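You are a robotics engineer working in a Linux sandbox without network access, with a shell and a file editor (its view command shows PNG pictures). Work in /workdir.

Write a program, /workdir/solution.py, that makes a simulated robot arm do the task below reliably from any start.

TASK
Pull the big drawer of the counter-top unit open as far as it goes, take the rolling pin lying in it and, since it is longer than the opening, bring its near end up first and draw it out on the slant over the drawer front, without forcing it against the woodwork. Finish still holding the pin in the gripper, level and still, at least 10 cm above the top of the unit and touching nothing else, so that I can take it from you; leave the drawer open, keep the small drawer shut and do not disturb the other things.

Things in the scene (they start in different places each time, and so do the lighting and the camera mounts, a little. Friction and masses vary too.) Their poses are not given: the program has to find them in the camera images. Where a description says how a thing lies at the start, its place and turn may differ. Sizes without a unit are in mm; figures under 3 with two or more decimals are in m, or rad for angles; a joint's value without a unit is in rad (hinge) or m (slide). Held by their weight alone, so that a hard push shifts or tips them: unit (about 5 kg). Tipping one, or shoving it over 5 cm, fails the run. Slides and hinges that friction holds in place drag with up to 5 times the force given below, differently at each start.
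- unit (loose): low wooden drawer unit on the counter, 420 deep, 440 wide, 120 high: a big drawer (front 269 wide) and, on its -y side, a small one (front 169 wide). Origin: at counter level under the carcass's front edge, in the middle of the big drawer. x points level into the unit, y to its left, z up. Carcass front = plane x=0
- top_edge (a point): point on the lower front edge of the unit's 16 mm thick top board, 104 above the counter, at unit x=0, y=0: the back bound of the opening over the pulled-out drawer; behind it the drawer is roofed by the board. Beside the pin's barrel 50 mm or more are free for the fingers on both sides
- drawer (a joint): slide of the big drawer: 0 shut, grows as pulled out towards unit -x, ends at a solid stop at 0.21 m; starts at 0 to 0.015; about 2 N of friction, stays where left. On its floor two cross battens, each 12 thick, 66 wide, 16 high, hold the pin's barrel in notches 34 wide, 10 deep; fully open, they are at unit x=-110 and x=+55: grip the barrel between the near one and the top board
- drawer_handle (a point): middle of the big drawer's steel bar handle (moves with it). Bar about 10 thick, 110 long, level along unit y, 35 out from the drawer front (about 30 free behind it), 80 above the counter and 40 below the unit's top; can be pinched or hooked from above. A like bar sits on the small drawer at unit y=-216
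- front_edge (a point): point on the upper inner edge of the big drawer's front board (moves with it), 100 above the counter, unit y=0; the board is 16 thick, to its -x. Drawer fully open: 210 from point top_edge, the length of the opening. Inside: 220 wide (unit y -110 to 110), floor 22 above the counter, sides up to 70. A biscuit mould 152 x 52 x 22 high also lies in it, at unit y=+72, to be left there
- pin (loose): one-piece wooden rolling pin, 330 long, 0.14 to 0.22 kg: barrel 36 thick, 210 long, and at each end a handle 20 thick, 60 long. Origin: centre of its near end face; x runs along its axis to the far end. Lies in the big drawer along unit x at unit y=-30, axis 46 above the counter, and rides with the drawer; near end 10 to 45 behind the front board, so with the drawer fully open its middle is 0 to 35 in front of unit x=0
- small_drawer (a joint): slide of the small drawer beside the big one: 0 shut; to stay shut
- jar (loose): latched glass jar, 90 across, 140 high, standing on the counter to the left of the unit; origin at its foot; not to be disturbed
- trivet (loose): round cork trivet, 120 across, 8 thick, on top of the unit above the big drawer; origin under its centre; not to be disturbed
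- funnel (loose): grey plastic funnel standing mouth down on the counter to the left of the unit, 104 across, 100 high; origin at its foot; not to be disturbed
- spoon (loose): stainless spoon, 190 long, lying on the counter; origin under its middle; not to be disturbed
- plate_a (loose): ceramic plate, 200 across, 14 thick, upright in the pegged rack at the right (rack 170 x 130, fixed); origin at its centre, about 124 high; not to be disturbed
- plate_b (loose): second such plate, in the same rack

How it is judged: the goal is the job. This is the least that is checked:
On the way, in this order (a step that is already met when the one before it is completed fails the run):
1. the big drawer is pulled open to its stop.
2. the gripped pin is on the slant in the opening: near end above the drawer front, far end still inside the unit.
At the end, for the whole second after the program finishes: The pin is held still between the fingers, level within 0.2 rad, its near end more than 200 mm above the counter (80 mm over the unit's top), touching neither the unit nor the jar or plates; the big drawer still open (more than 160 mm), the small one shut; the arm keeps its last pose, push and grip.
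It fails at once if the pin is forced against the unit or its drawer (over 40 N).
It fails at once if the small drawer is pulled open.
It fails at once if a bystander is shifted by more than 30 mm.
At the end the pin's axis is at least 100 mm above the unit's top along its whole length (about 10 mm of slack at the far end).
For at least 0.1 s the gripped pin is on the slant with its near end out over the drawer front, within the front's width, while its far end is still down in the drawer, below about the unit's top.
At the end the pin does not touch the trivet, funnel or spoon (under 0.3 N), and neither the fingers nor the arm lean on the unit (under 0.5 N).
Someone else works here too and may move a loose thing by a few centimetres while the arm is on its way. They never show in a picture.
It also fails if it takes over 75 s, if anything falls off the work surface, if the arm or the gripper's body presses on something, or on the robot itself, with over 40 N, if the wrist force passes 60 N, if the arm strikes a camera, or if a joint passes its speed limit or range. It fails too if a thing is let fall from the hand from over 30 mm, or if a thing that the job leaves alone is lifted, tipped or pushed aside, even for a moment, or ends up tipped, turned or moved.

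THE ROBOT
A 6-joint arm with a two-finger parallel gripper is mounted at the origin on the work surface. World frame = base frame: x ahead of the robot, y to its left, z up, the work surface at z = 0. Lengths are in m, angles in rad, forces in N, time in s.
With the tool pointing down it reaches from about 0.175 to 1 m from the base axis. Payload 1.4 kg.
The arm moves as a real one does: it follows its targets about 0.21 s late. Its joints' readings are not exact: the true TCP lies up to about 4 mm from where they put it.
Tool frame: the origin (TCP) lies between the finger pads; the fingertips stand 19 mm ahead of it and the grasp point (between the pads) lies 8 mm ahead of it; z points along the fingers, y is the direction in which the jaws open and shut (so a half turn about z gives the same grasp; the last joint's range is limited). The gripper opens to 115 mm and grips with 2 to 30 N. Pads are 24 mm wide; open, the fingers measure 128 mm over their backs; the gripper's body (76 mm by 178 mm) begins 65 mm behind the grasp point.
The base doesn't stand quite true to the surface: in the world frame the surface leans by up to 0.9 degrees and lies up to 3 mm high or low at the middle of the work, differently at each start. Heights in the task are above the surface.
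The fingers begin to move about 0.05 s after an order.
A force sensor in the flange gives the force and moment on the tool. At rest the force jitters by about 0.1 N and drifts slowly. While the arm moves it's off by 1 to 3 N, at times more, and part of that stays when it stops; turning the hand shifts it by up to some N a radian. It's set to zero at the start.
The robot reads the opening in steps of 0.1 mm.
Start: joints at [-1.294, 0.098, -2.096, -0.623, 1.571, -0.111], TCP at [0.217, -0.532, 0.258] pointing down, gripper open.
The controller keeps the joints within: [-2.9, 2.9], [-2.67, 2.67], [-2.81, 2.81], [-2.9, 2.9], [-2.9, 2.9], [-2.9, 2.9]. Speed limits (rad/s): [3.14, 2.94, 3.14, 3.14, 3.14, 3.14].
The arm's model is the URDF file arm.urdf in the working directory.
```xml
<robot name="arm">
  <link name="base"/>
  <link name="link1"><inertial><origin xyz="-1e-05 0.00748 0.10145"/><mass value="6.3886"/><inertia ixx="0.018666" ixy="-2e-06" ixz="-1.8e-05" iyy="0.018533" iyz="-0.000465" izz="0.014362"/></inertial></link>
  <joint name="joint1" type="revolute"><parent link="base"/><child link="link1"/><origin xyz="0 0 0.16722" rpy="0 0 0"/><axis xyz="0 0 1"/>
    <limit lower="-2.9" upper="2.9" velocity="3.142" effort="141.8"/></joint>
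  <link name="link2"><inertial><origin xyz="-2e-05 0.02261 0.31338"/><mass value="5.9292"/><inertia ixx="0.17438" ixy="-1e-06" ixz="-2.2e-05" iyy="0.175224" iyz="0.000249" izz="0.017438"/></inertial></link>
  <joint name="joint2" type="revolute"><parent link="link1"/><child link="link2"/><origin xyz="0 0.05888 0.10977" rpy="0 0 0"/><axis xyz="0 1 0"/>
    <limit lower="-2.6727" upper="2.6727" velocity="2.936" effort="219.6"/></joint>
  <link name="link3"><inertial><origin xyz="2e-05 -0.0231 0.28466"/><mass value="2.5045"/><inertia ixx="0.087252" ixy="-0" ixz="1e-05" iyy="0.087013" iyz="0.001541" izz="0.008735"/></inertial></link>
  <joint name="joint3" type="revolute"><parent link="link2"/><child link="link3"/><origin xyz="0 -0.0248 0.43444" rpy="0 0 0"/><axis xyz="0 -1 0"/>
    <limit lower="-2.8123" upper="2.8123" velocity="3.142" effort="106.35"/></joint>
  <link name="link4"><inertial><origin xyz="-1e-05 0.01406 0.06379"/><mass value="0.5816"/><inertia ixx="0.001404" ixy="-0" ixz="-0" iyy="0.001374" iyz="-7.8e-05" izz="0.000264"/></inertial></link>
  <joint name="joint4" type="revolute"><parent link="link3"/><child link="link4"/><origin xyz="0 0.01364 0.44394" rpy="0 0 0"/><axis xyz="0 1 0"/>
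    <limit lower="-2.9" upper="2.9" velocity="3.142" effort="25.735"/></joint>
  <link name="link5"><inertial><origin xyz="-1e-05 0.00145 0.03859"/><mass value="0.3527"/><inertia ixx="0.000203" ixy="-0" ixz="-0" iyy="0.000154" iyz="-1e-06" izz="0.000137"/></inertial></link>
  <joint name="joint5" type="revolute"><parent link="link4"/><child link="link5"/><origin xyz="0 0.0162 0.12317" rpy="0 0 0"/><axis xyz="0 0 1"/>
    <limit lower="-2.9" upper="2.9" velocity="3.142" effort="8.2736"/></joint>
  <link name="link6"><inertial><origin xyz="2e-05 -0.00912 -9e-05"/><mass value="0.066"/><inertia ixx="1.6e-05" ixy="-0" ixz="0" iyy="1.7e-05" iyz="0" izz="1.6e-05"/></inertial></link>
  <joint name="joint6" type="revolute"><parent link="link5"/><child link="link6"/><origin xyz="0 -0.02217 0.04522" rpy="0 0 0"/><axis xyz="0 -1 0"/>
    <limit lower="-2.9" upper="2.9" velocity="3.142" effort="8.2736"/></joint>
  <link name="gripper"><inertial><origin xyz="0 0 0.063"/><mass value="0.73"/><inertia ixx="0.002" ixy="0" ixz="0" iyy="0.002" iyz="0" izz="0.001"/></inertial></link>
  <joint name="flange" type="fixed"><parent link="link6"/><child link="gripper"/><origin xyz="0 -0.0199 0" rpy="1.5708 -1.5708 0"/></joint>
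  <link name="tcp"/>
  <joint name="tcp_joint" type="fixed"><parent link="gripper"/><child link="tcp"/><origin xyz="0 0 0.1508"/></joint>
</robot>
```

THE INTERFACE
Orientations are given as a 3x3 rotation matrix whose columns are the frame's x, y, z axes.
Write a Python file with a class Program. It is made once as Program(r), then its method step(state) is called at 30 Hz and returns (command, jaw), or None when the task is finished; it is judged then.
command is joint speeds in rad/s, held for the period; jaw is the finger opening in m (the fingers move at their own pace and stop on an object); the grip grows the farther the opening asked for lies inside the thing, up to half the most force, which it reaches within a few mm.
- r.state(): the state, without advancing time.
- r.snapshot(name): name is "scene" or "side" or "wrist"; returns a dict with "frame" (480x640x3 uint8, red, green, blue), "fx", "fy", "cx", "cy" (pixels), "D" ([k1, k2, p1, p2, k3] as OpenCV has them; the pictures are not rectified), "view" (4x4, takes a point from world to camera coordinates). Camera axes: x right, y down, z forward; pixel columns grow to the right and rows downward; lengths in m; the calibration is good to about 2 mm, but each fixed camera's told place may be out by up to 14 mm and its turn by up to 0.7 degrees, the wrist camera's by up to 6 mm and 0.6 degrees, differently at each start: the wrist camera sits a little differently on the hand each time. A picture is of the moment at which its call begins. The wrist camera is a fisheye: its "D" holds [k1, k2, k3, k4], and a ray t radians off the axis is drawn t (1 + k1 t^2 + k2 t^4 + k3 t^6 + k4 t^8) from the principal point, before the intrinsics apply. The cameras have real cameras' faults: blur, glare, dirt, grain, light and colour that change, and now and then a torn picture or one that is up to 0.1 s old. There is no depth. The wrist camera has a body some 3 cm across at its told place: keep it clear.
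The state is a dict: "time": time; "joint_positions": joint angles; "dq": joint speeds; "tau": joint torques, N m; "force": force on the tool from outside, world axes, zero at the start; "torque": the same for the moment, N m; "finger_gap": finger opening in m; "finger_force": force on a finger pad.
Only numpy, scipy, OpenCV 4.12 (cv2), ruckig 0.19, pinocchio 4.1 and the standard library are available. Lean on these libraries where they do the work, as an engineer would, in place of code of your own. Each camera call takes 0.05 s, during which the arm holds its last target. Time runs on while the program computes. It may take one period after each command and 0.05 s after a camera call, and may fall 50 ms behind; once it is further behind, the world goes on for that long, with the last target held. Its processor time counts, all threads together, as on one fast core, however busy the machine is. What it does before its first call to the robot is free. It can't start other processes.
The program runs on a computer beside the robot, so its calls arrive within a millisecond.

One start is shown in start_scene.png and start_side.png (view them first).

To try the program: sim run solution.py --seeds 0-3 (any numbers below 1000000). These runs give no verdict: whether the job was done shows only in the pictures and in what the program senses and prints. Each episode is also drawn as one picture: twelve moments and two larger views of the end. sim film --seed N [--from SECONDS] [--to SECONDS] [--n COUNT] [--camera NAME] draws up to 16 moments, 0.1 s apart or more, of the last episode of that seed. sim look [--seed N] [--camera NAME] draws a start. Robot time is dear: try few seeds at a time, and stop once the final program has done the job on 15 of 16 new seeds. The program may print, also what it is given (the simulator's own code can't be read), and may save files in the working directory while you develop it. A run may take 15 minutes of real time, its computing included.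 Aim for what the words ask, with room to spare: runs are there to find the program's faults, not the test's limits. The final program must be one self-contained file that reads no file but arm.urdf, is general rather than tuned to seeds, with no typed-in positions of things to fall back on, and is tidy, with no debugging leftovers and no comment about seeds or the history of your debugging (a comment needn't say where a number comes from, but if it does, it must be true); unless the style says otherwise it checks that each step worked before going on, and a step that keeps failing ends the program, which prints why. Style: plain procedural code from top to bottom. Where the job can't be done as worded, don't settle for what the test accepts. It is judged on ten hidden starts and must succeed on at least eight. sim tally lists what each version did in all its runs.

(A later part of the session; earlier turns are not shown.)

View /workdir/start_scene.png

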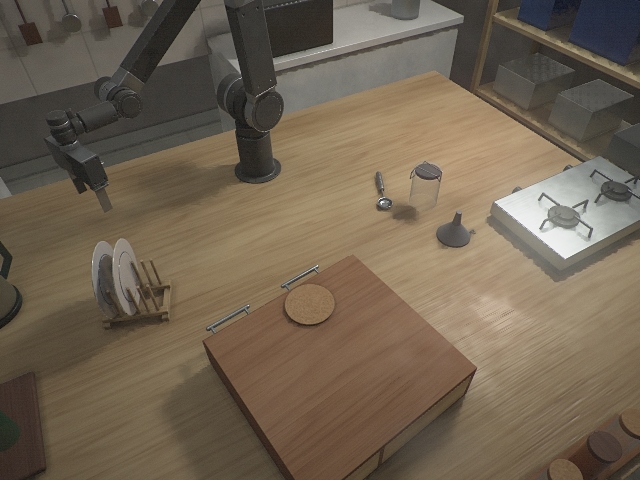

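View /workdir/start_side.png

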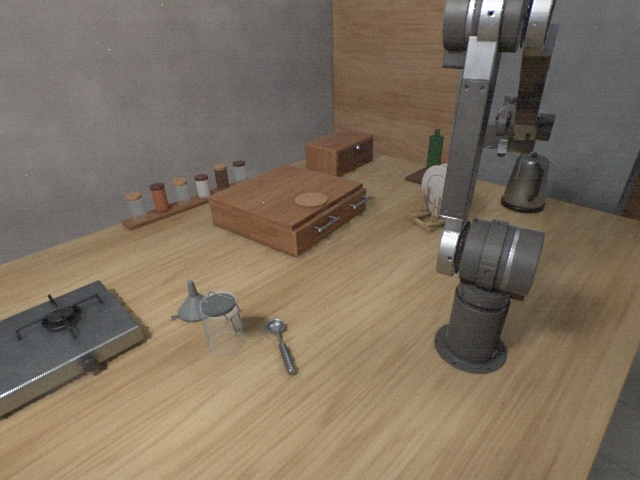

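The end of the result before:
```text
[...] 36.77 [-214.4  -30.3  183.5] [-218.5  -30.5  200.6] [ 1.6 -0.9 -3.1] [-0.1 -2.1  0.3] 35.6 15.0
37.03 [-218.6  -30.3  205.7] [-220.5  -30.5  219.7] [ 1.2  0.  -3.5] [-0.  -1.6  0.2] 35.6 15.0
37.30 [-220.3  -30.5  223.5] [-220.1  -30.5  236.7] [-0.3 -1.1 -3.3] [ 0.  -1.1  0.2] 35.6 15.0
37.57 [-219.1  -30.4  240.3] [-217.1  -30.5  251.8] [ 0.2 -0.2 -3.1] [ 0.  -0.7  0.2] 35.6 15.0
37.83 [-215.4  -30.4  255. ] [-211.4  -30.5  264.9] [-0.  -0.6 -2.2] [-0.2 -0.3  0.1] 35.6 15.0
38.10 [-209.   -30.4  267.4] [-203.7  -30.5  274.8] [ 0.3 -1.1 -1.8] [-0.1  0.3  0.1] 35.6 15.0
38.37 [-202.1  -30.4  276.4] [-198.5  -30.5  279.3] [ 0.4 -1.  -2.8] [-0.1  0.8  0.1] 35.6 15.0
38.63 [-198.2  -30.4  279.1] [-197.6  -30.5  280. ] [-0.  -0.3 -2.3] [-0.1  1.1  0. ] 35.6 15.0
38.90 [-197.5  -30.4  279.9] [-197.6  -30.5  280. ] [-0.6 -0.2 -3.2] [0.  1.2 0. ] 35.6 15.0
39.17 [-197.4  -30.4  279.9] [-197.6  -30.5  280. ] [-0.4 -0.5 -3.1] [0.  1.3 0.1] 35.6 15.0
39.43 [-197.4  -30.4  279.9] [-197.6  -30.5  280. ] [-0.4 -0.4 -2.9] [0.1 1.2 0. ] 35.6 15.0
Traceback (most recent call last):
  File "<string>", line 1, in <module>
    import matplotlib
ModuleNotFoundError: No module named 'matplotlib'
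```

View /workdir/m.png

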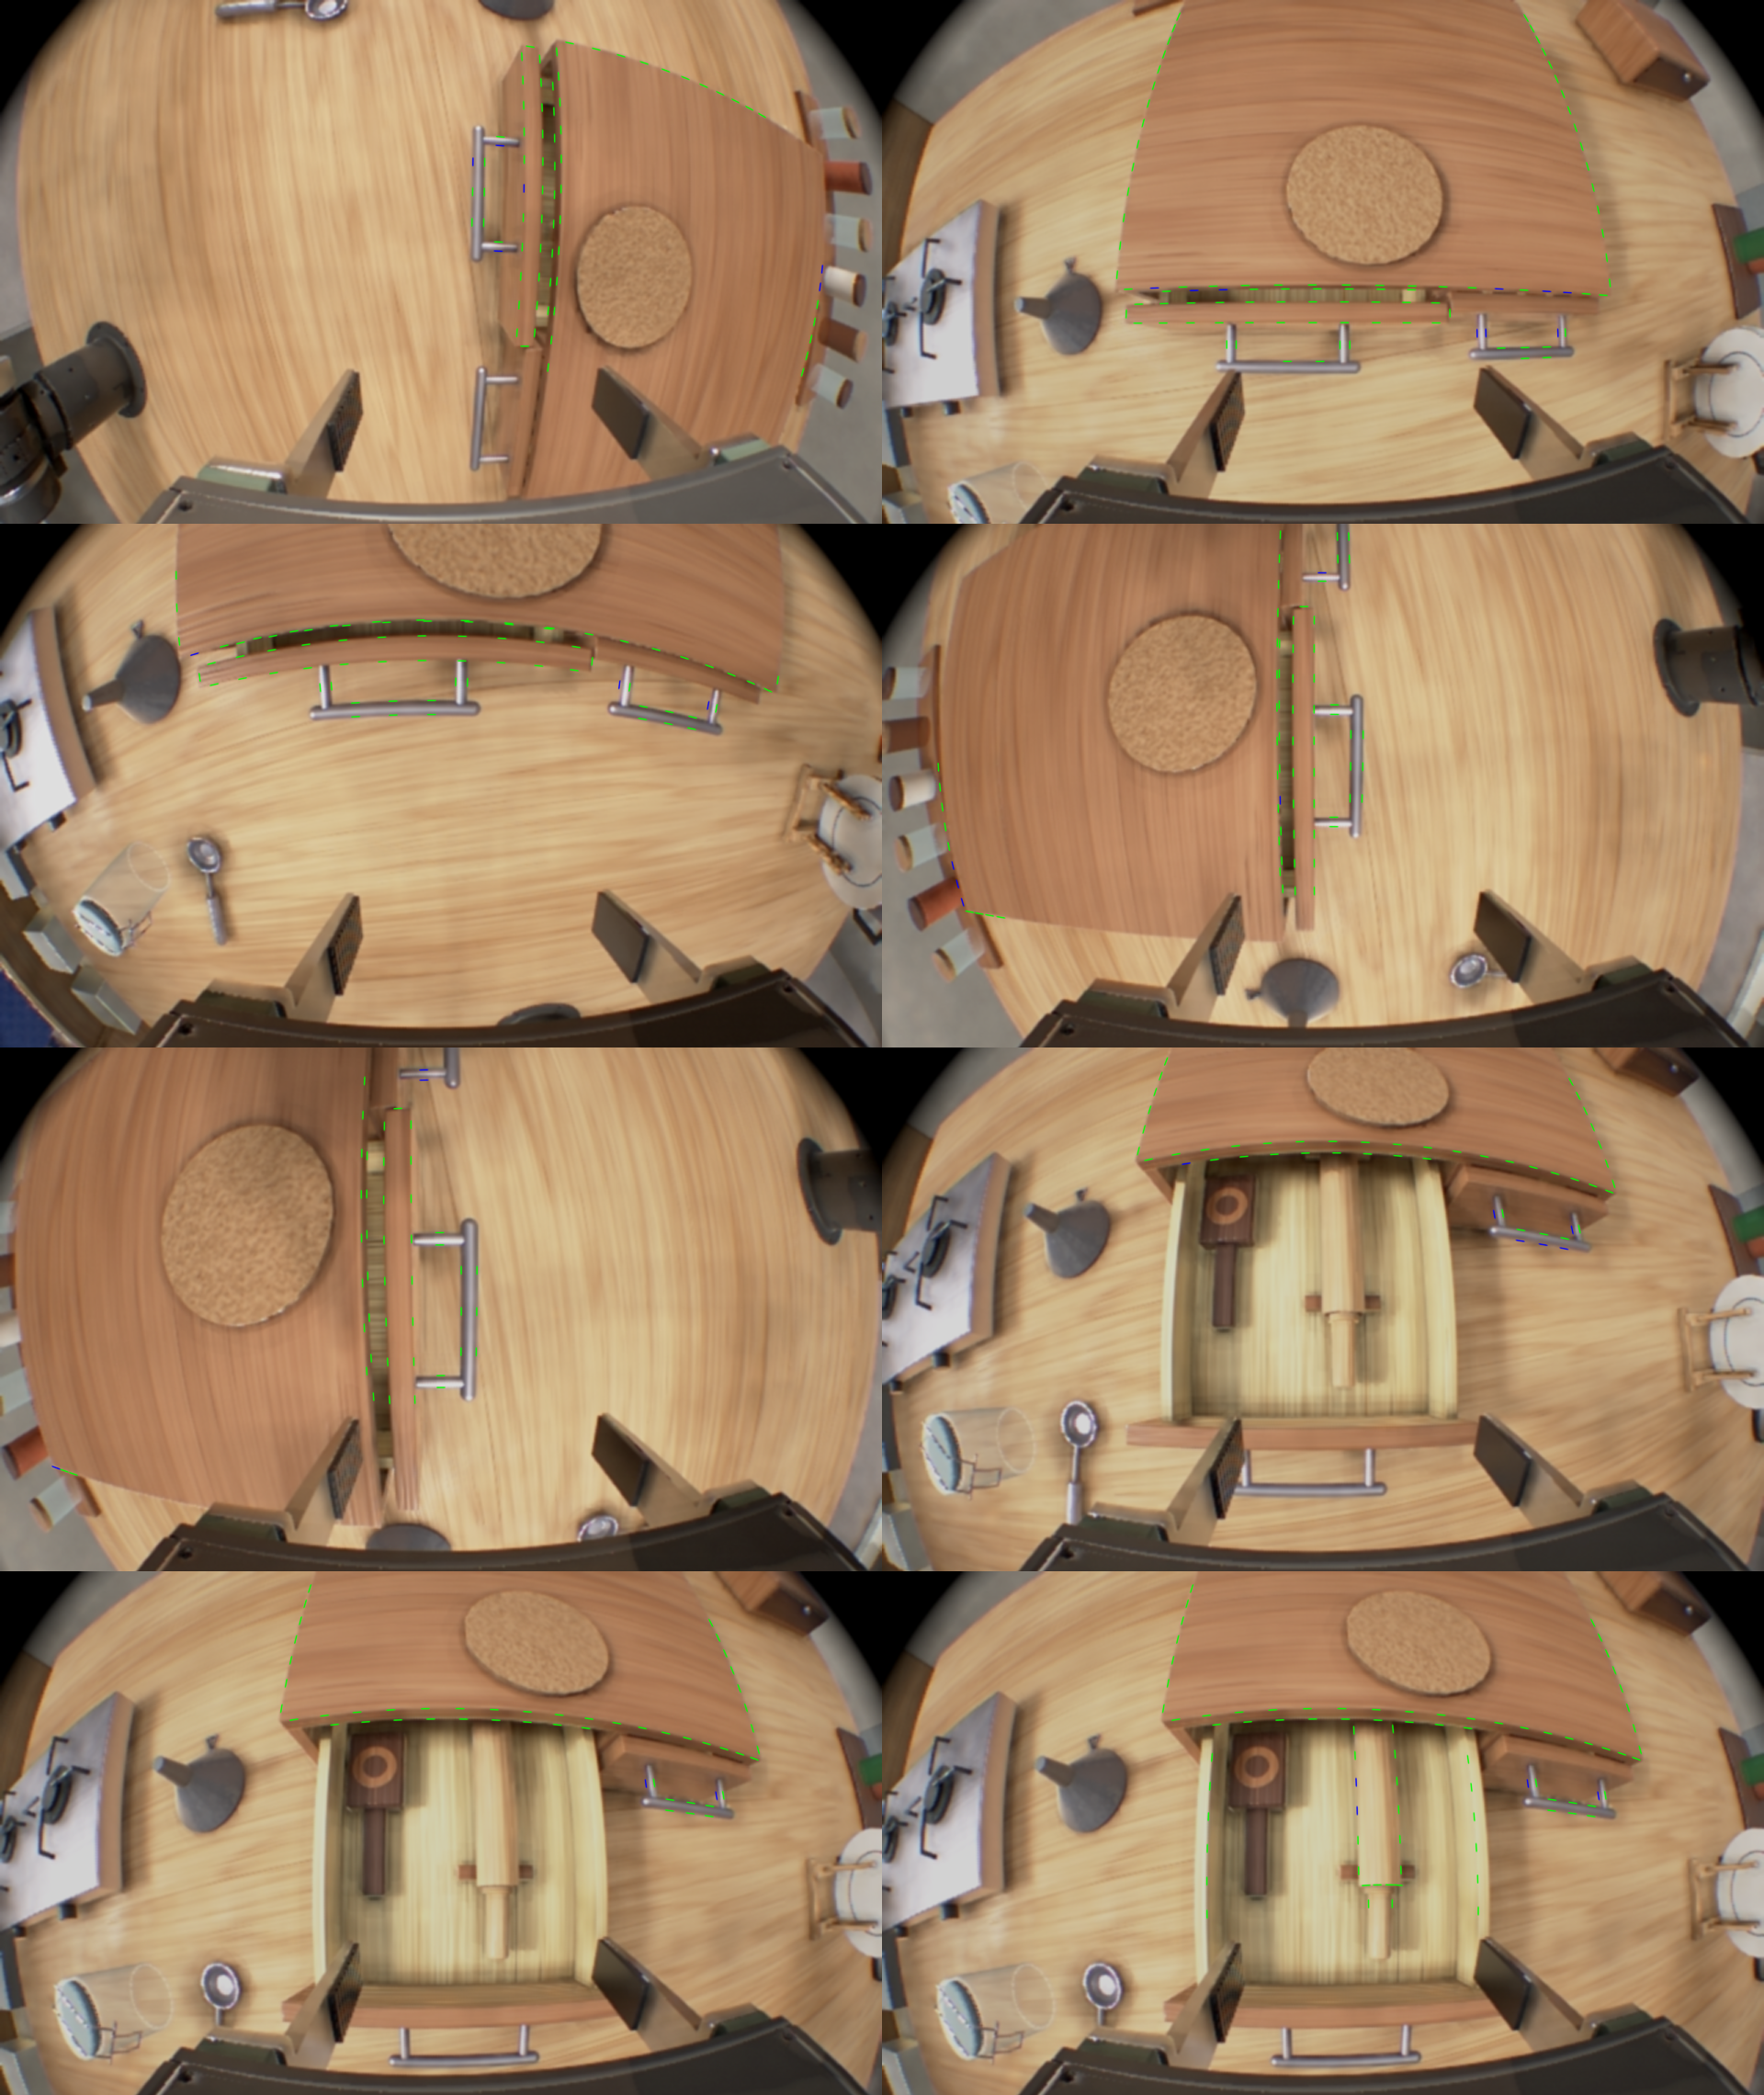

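```bash
cd /workdir; cat > clr.py <<'E'
import numpy as np
from scipy.interpolate import PchipInterpolator
s=np.linspace(0,330,331);r=np.where((s>=60)&(s<=270),18,10)
O=np.r_[np.c_[-s,r],np.c_[-s,-r],np.c_[np.zeros(21),np.arange(-10,11)],np.c_[np.zeros(21)-330,np.arange(-10,11)]]
B=dict(front=(-226,0,-210,100),top=(0,104,420,128),floor=(-210,0,200,22),b1=(49,0,61,31),b2=(-116,0,-104,31))
def d(P,b):
    q=np.maximum(np.array(b[:2])-P,P-np.array(b[2:]));return (np.linalg.norm(np.maximum(q,0),axis=1)+np.minimum(q.max(1),0)).min()
def R(a):return np.array([[np.cos(a),-np.sin(a)],[np.sin(a),np.cos(a)]])
def run(f,v=False):
  for fx in (130,147,165):
    st=np.array(f(fx),float);w=np.r_[0,np.cumsum(np.linalg.norm(np.diff(st,axis=0)*(1,1,330),axis=1))];p=PchipInterpolator(w,st)
    body=np.r_[np.c_[np.linspace(-38,38,39),np.full(39,65)],np.c_[np.full(30,38),np.linspace(65,150,30)]]@R(-.3)+(-40-fx,0)
    D=[]
    for u in np.linspace(w[1],w[-1],300):
        x,z,a=p(u);P=O@R(a)+(x,z);D.append([d(P,b) for b in B.values()]+[d(body@R(a)+(x,z),B['top'])])
        if v and fx==147 and len(D)%8==0:print(np.round([x,z,a*100]),np.round(D[-1]))
    print(fx,dict(zip([*B,'body'],np.min(D,0).round(1).tolist())))
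run(lambda f:[(f,46,0),(f,54,.05),(135,50,.13),(124,43,.235),(90,46,.29),(30,52,.38),(-30,72,.4),(-40,150,.3),(-10,280,0)])
run(lambda f:[(f,46,0),(f,52,.04),(137,52,.12),(128,46,.205),(113,45,.245),(85,47,.28),(20,50,.38),(-30,68,.42),(-42,150,.3),(-10,280,0)],True)
E
python3 clr.py; sim film --seed 4 --from 29.5 --to 37 --n 12 --camera side
```

```text
130 {'front': 9.9, 'top': 11.2, 'floor': 11.3, 'b1': 7.7, 'b2': 16.7, 'body': 16.0}
147 {'front': 13.3, 'top': 11.2, 'floor': 11.3, 'b1': 7.7, 'b2': 17.5, 'body': 20.5}
165 {'front': 13.0, 'top': 11.2, 'floor': 11.3, 'b1': 7.7, 'b2': 18.4, 'body': 20.9}
130 {'front': 9.9, 'top': 11.8, 'floor': 13.3, 'b1': 5.7, 'b2': 12.3, 'body': 15.1}
[144.  52.   7.] [24. 23. 16.  9. 21. 22.]
[138.  52.  11.] [19. 18. 19. 11. 30. 27.]
[134.  51.  15.] [16. 15. 19. 12. 37. 31.]
[131.  47.  19.] [15. 14. 15. 11. 42. 32.]
[124.  46.  22.] [13. 12. 14. 10. 46. 37.]
[113.  45.  24.] [15. 12. 13. 11. 48. 45.]
[102.  46.  26.] [18. 12. 14. 15. 49. 54.]
[89. 47. 27.] [20. 13. 15. 13. 50. 65.]
[77. 47. 29.] [22. 14. 16. 10. 50. 75.]
[65. 48. 31.] [18. 16. 16.  7. 50. 85.]
[53. 48. 33.] [19. 17. 17.  8. 49. 95.]
[42. 49. 35.] [ 20.  20.  17.  13.  49. 104.]
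[30. 49. 37.] [ 21.  25.  18.  24.  47. 114.]
[18. 50. 38.] [ 21.  33.  19.  36.  45. 124.]
[ 4. 53. 40.] [ 21.  36.  21.  50.  44. 137.]
[-11.  57.  41.] [ 21.  38.  26.  65.  43. 152.]
[-23.  62.  42.] [ 23.  38.  31.  79.  43. 164.]
[-30.  68.  42.] [ 26.  37.  37.  87.  47. 173.]
[-33.  76.  42.] [ 31.  35.  45.  93.  53. 180.]
[-36.  86.  40.] [ 38.  33.  55. 100.  63. 188.]
[-38.  99.  39.] [ 46.  34.  67. 108.  74. 197.]
[-40. 112.  37.] [ 54.  36.  81. 117.  86. 206.]
[-41. 126.  34.] [ 63.  38.  94. 127.  98. 216.]
[-42. 139.  32.] [ 72.  43. 108. 136. 110. 224.]
[-42. 151.  30.] [ 80.  47. 119. 145. 120. 232.]
[-42. 162.  28.] [ 88.  51. 130. 153. 130. 239.]
[-41. 173.  26.] [ 95.  56. 141. 161. 140. 245.]
[-40. 184.  24.] [103.  63. 152. 170. 149. 251.]
[-39. 194.  21.] [111.  70. 163. 178. 159. 257.]
[-37. 205.  19.] [118.  78. 173. 186. 168. 263.]
[-35. 216.  17.] [125.  86. 184. 194. 177. 268.]
[-32. 226.  14.] [132.  94. 194. 203. 186. 272.]
[-29. 236.  12.] [139. 103. 203. 211. 195. 276.]
[-26. 246.   9.] [145. 111. 212. 219. 204. 280.]
[-22. 256.   7.] [150. 120. 220. 227. 212. 283.]
[-17. 266.   4.] [156. 129. 228. 234. 220. 285.]
[-13. 275.   1.] [160. 138. 236. 242. 228. 287.]
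147 {'front': 12.5, 'top': 11.8, 'floor': 13.3, 'b1': 6.4, 'b2': 13.0, 'body': 20.1}
165 {'front': 12.5, 'top': 11.8, 'floor': 13.3, 'b1': 7.1, 'b2': 13.7, 'body': 20.4}
picture: /workdir/pics/part_0_4.png
```

View /workdir/pics/part_0_4.png

```bash
cd /workdir; sed -i '/^run(/d' clr.py; cat >> clr.py <<'E'
run(lambda f:[(f,46,0),(f,53,.045),(138,52,.12),(130,46,.205),(115,45,.245),(88,47,.28),(55,53,.32),(15,55,.38),(-25,70,.42),(-40,150,.3),(-10,280,0)])
E
python3 clr.py
```

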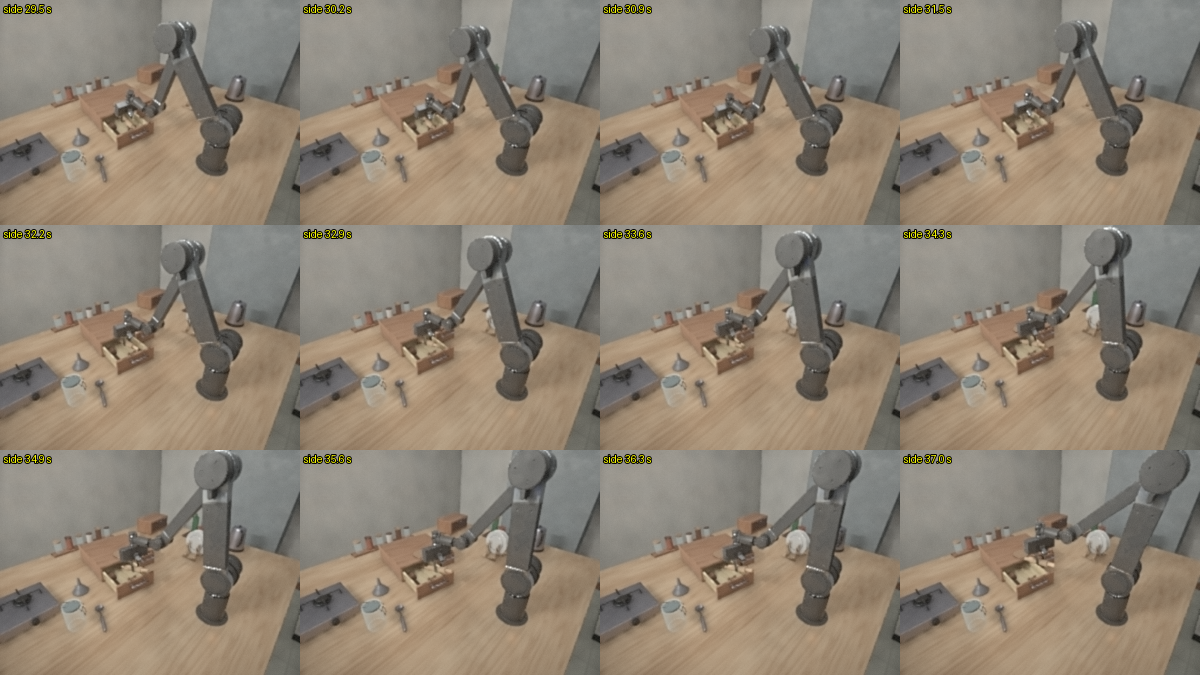

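```text
130 {'front': 9.9, 'top': 11.3, 'floor': 13.3, 'b1': 7.1, 'b2': 14.5, 'body': 15.1}
147 {'front': 13.8, 'top': 11.3, 'floor': 13.3, 'b1': 7.8, 'b2': 15.3, 'body': 20.3}
165 {'front': 13.8, 'top': 11.3, 'floor': 13.3, 'b1': 8.7, 'b2': 16.1, 'body': 20.5}
```

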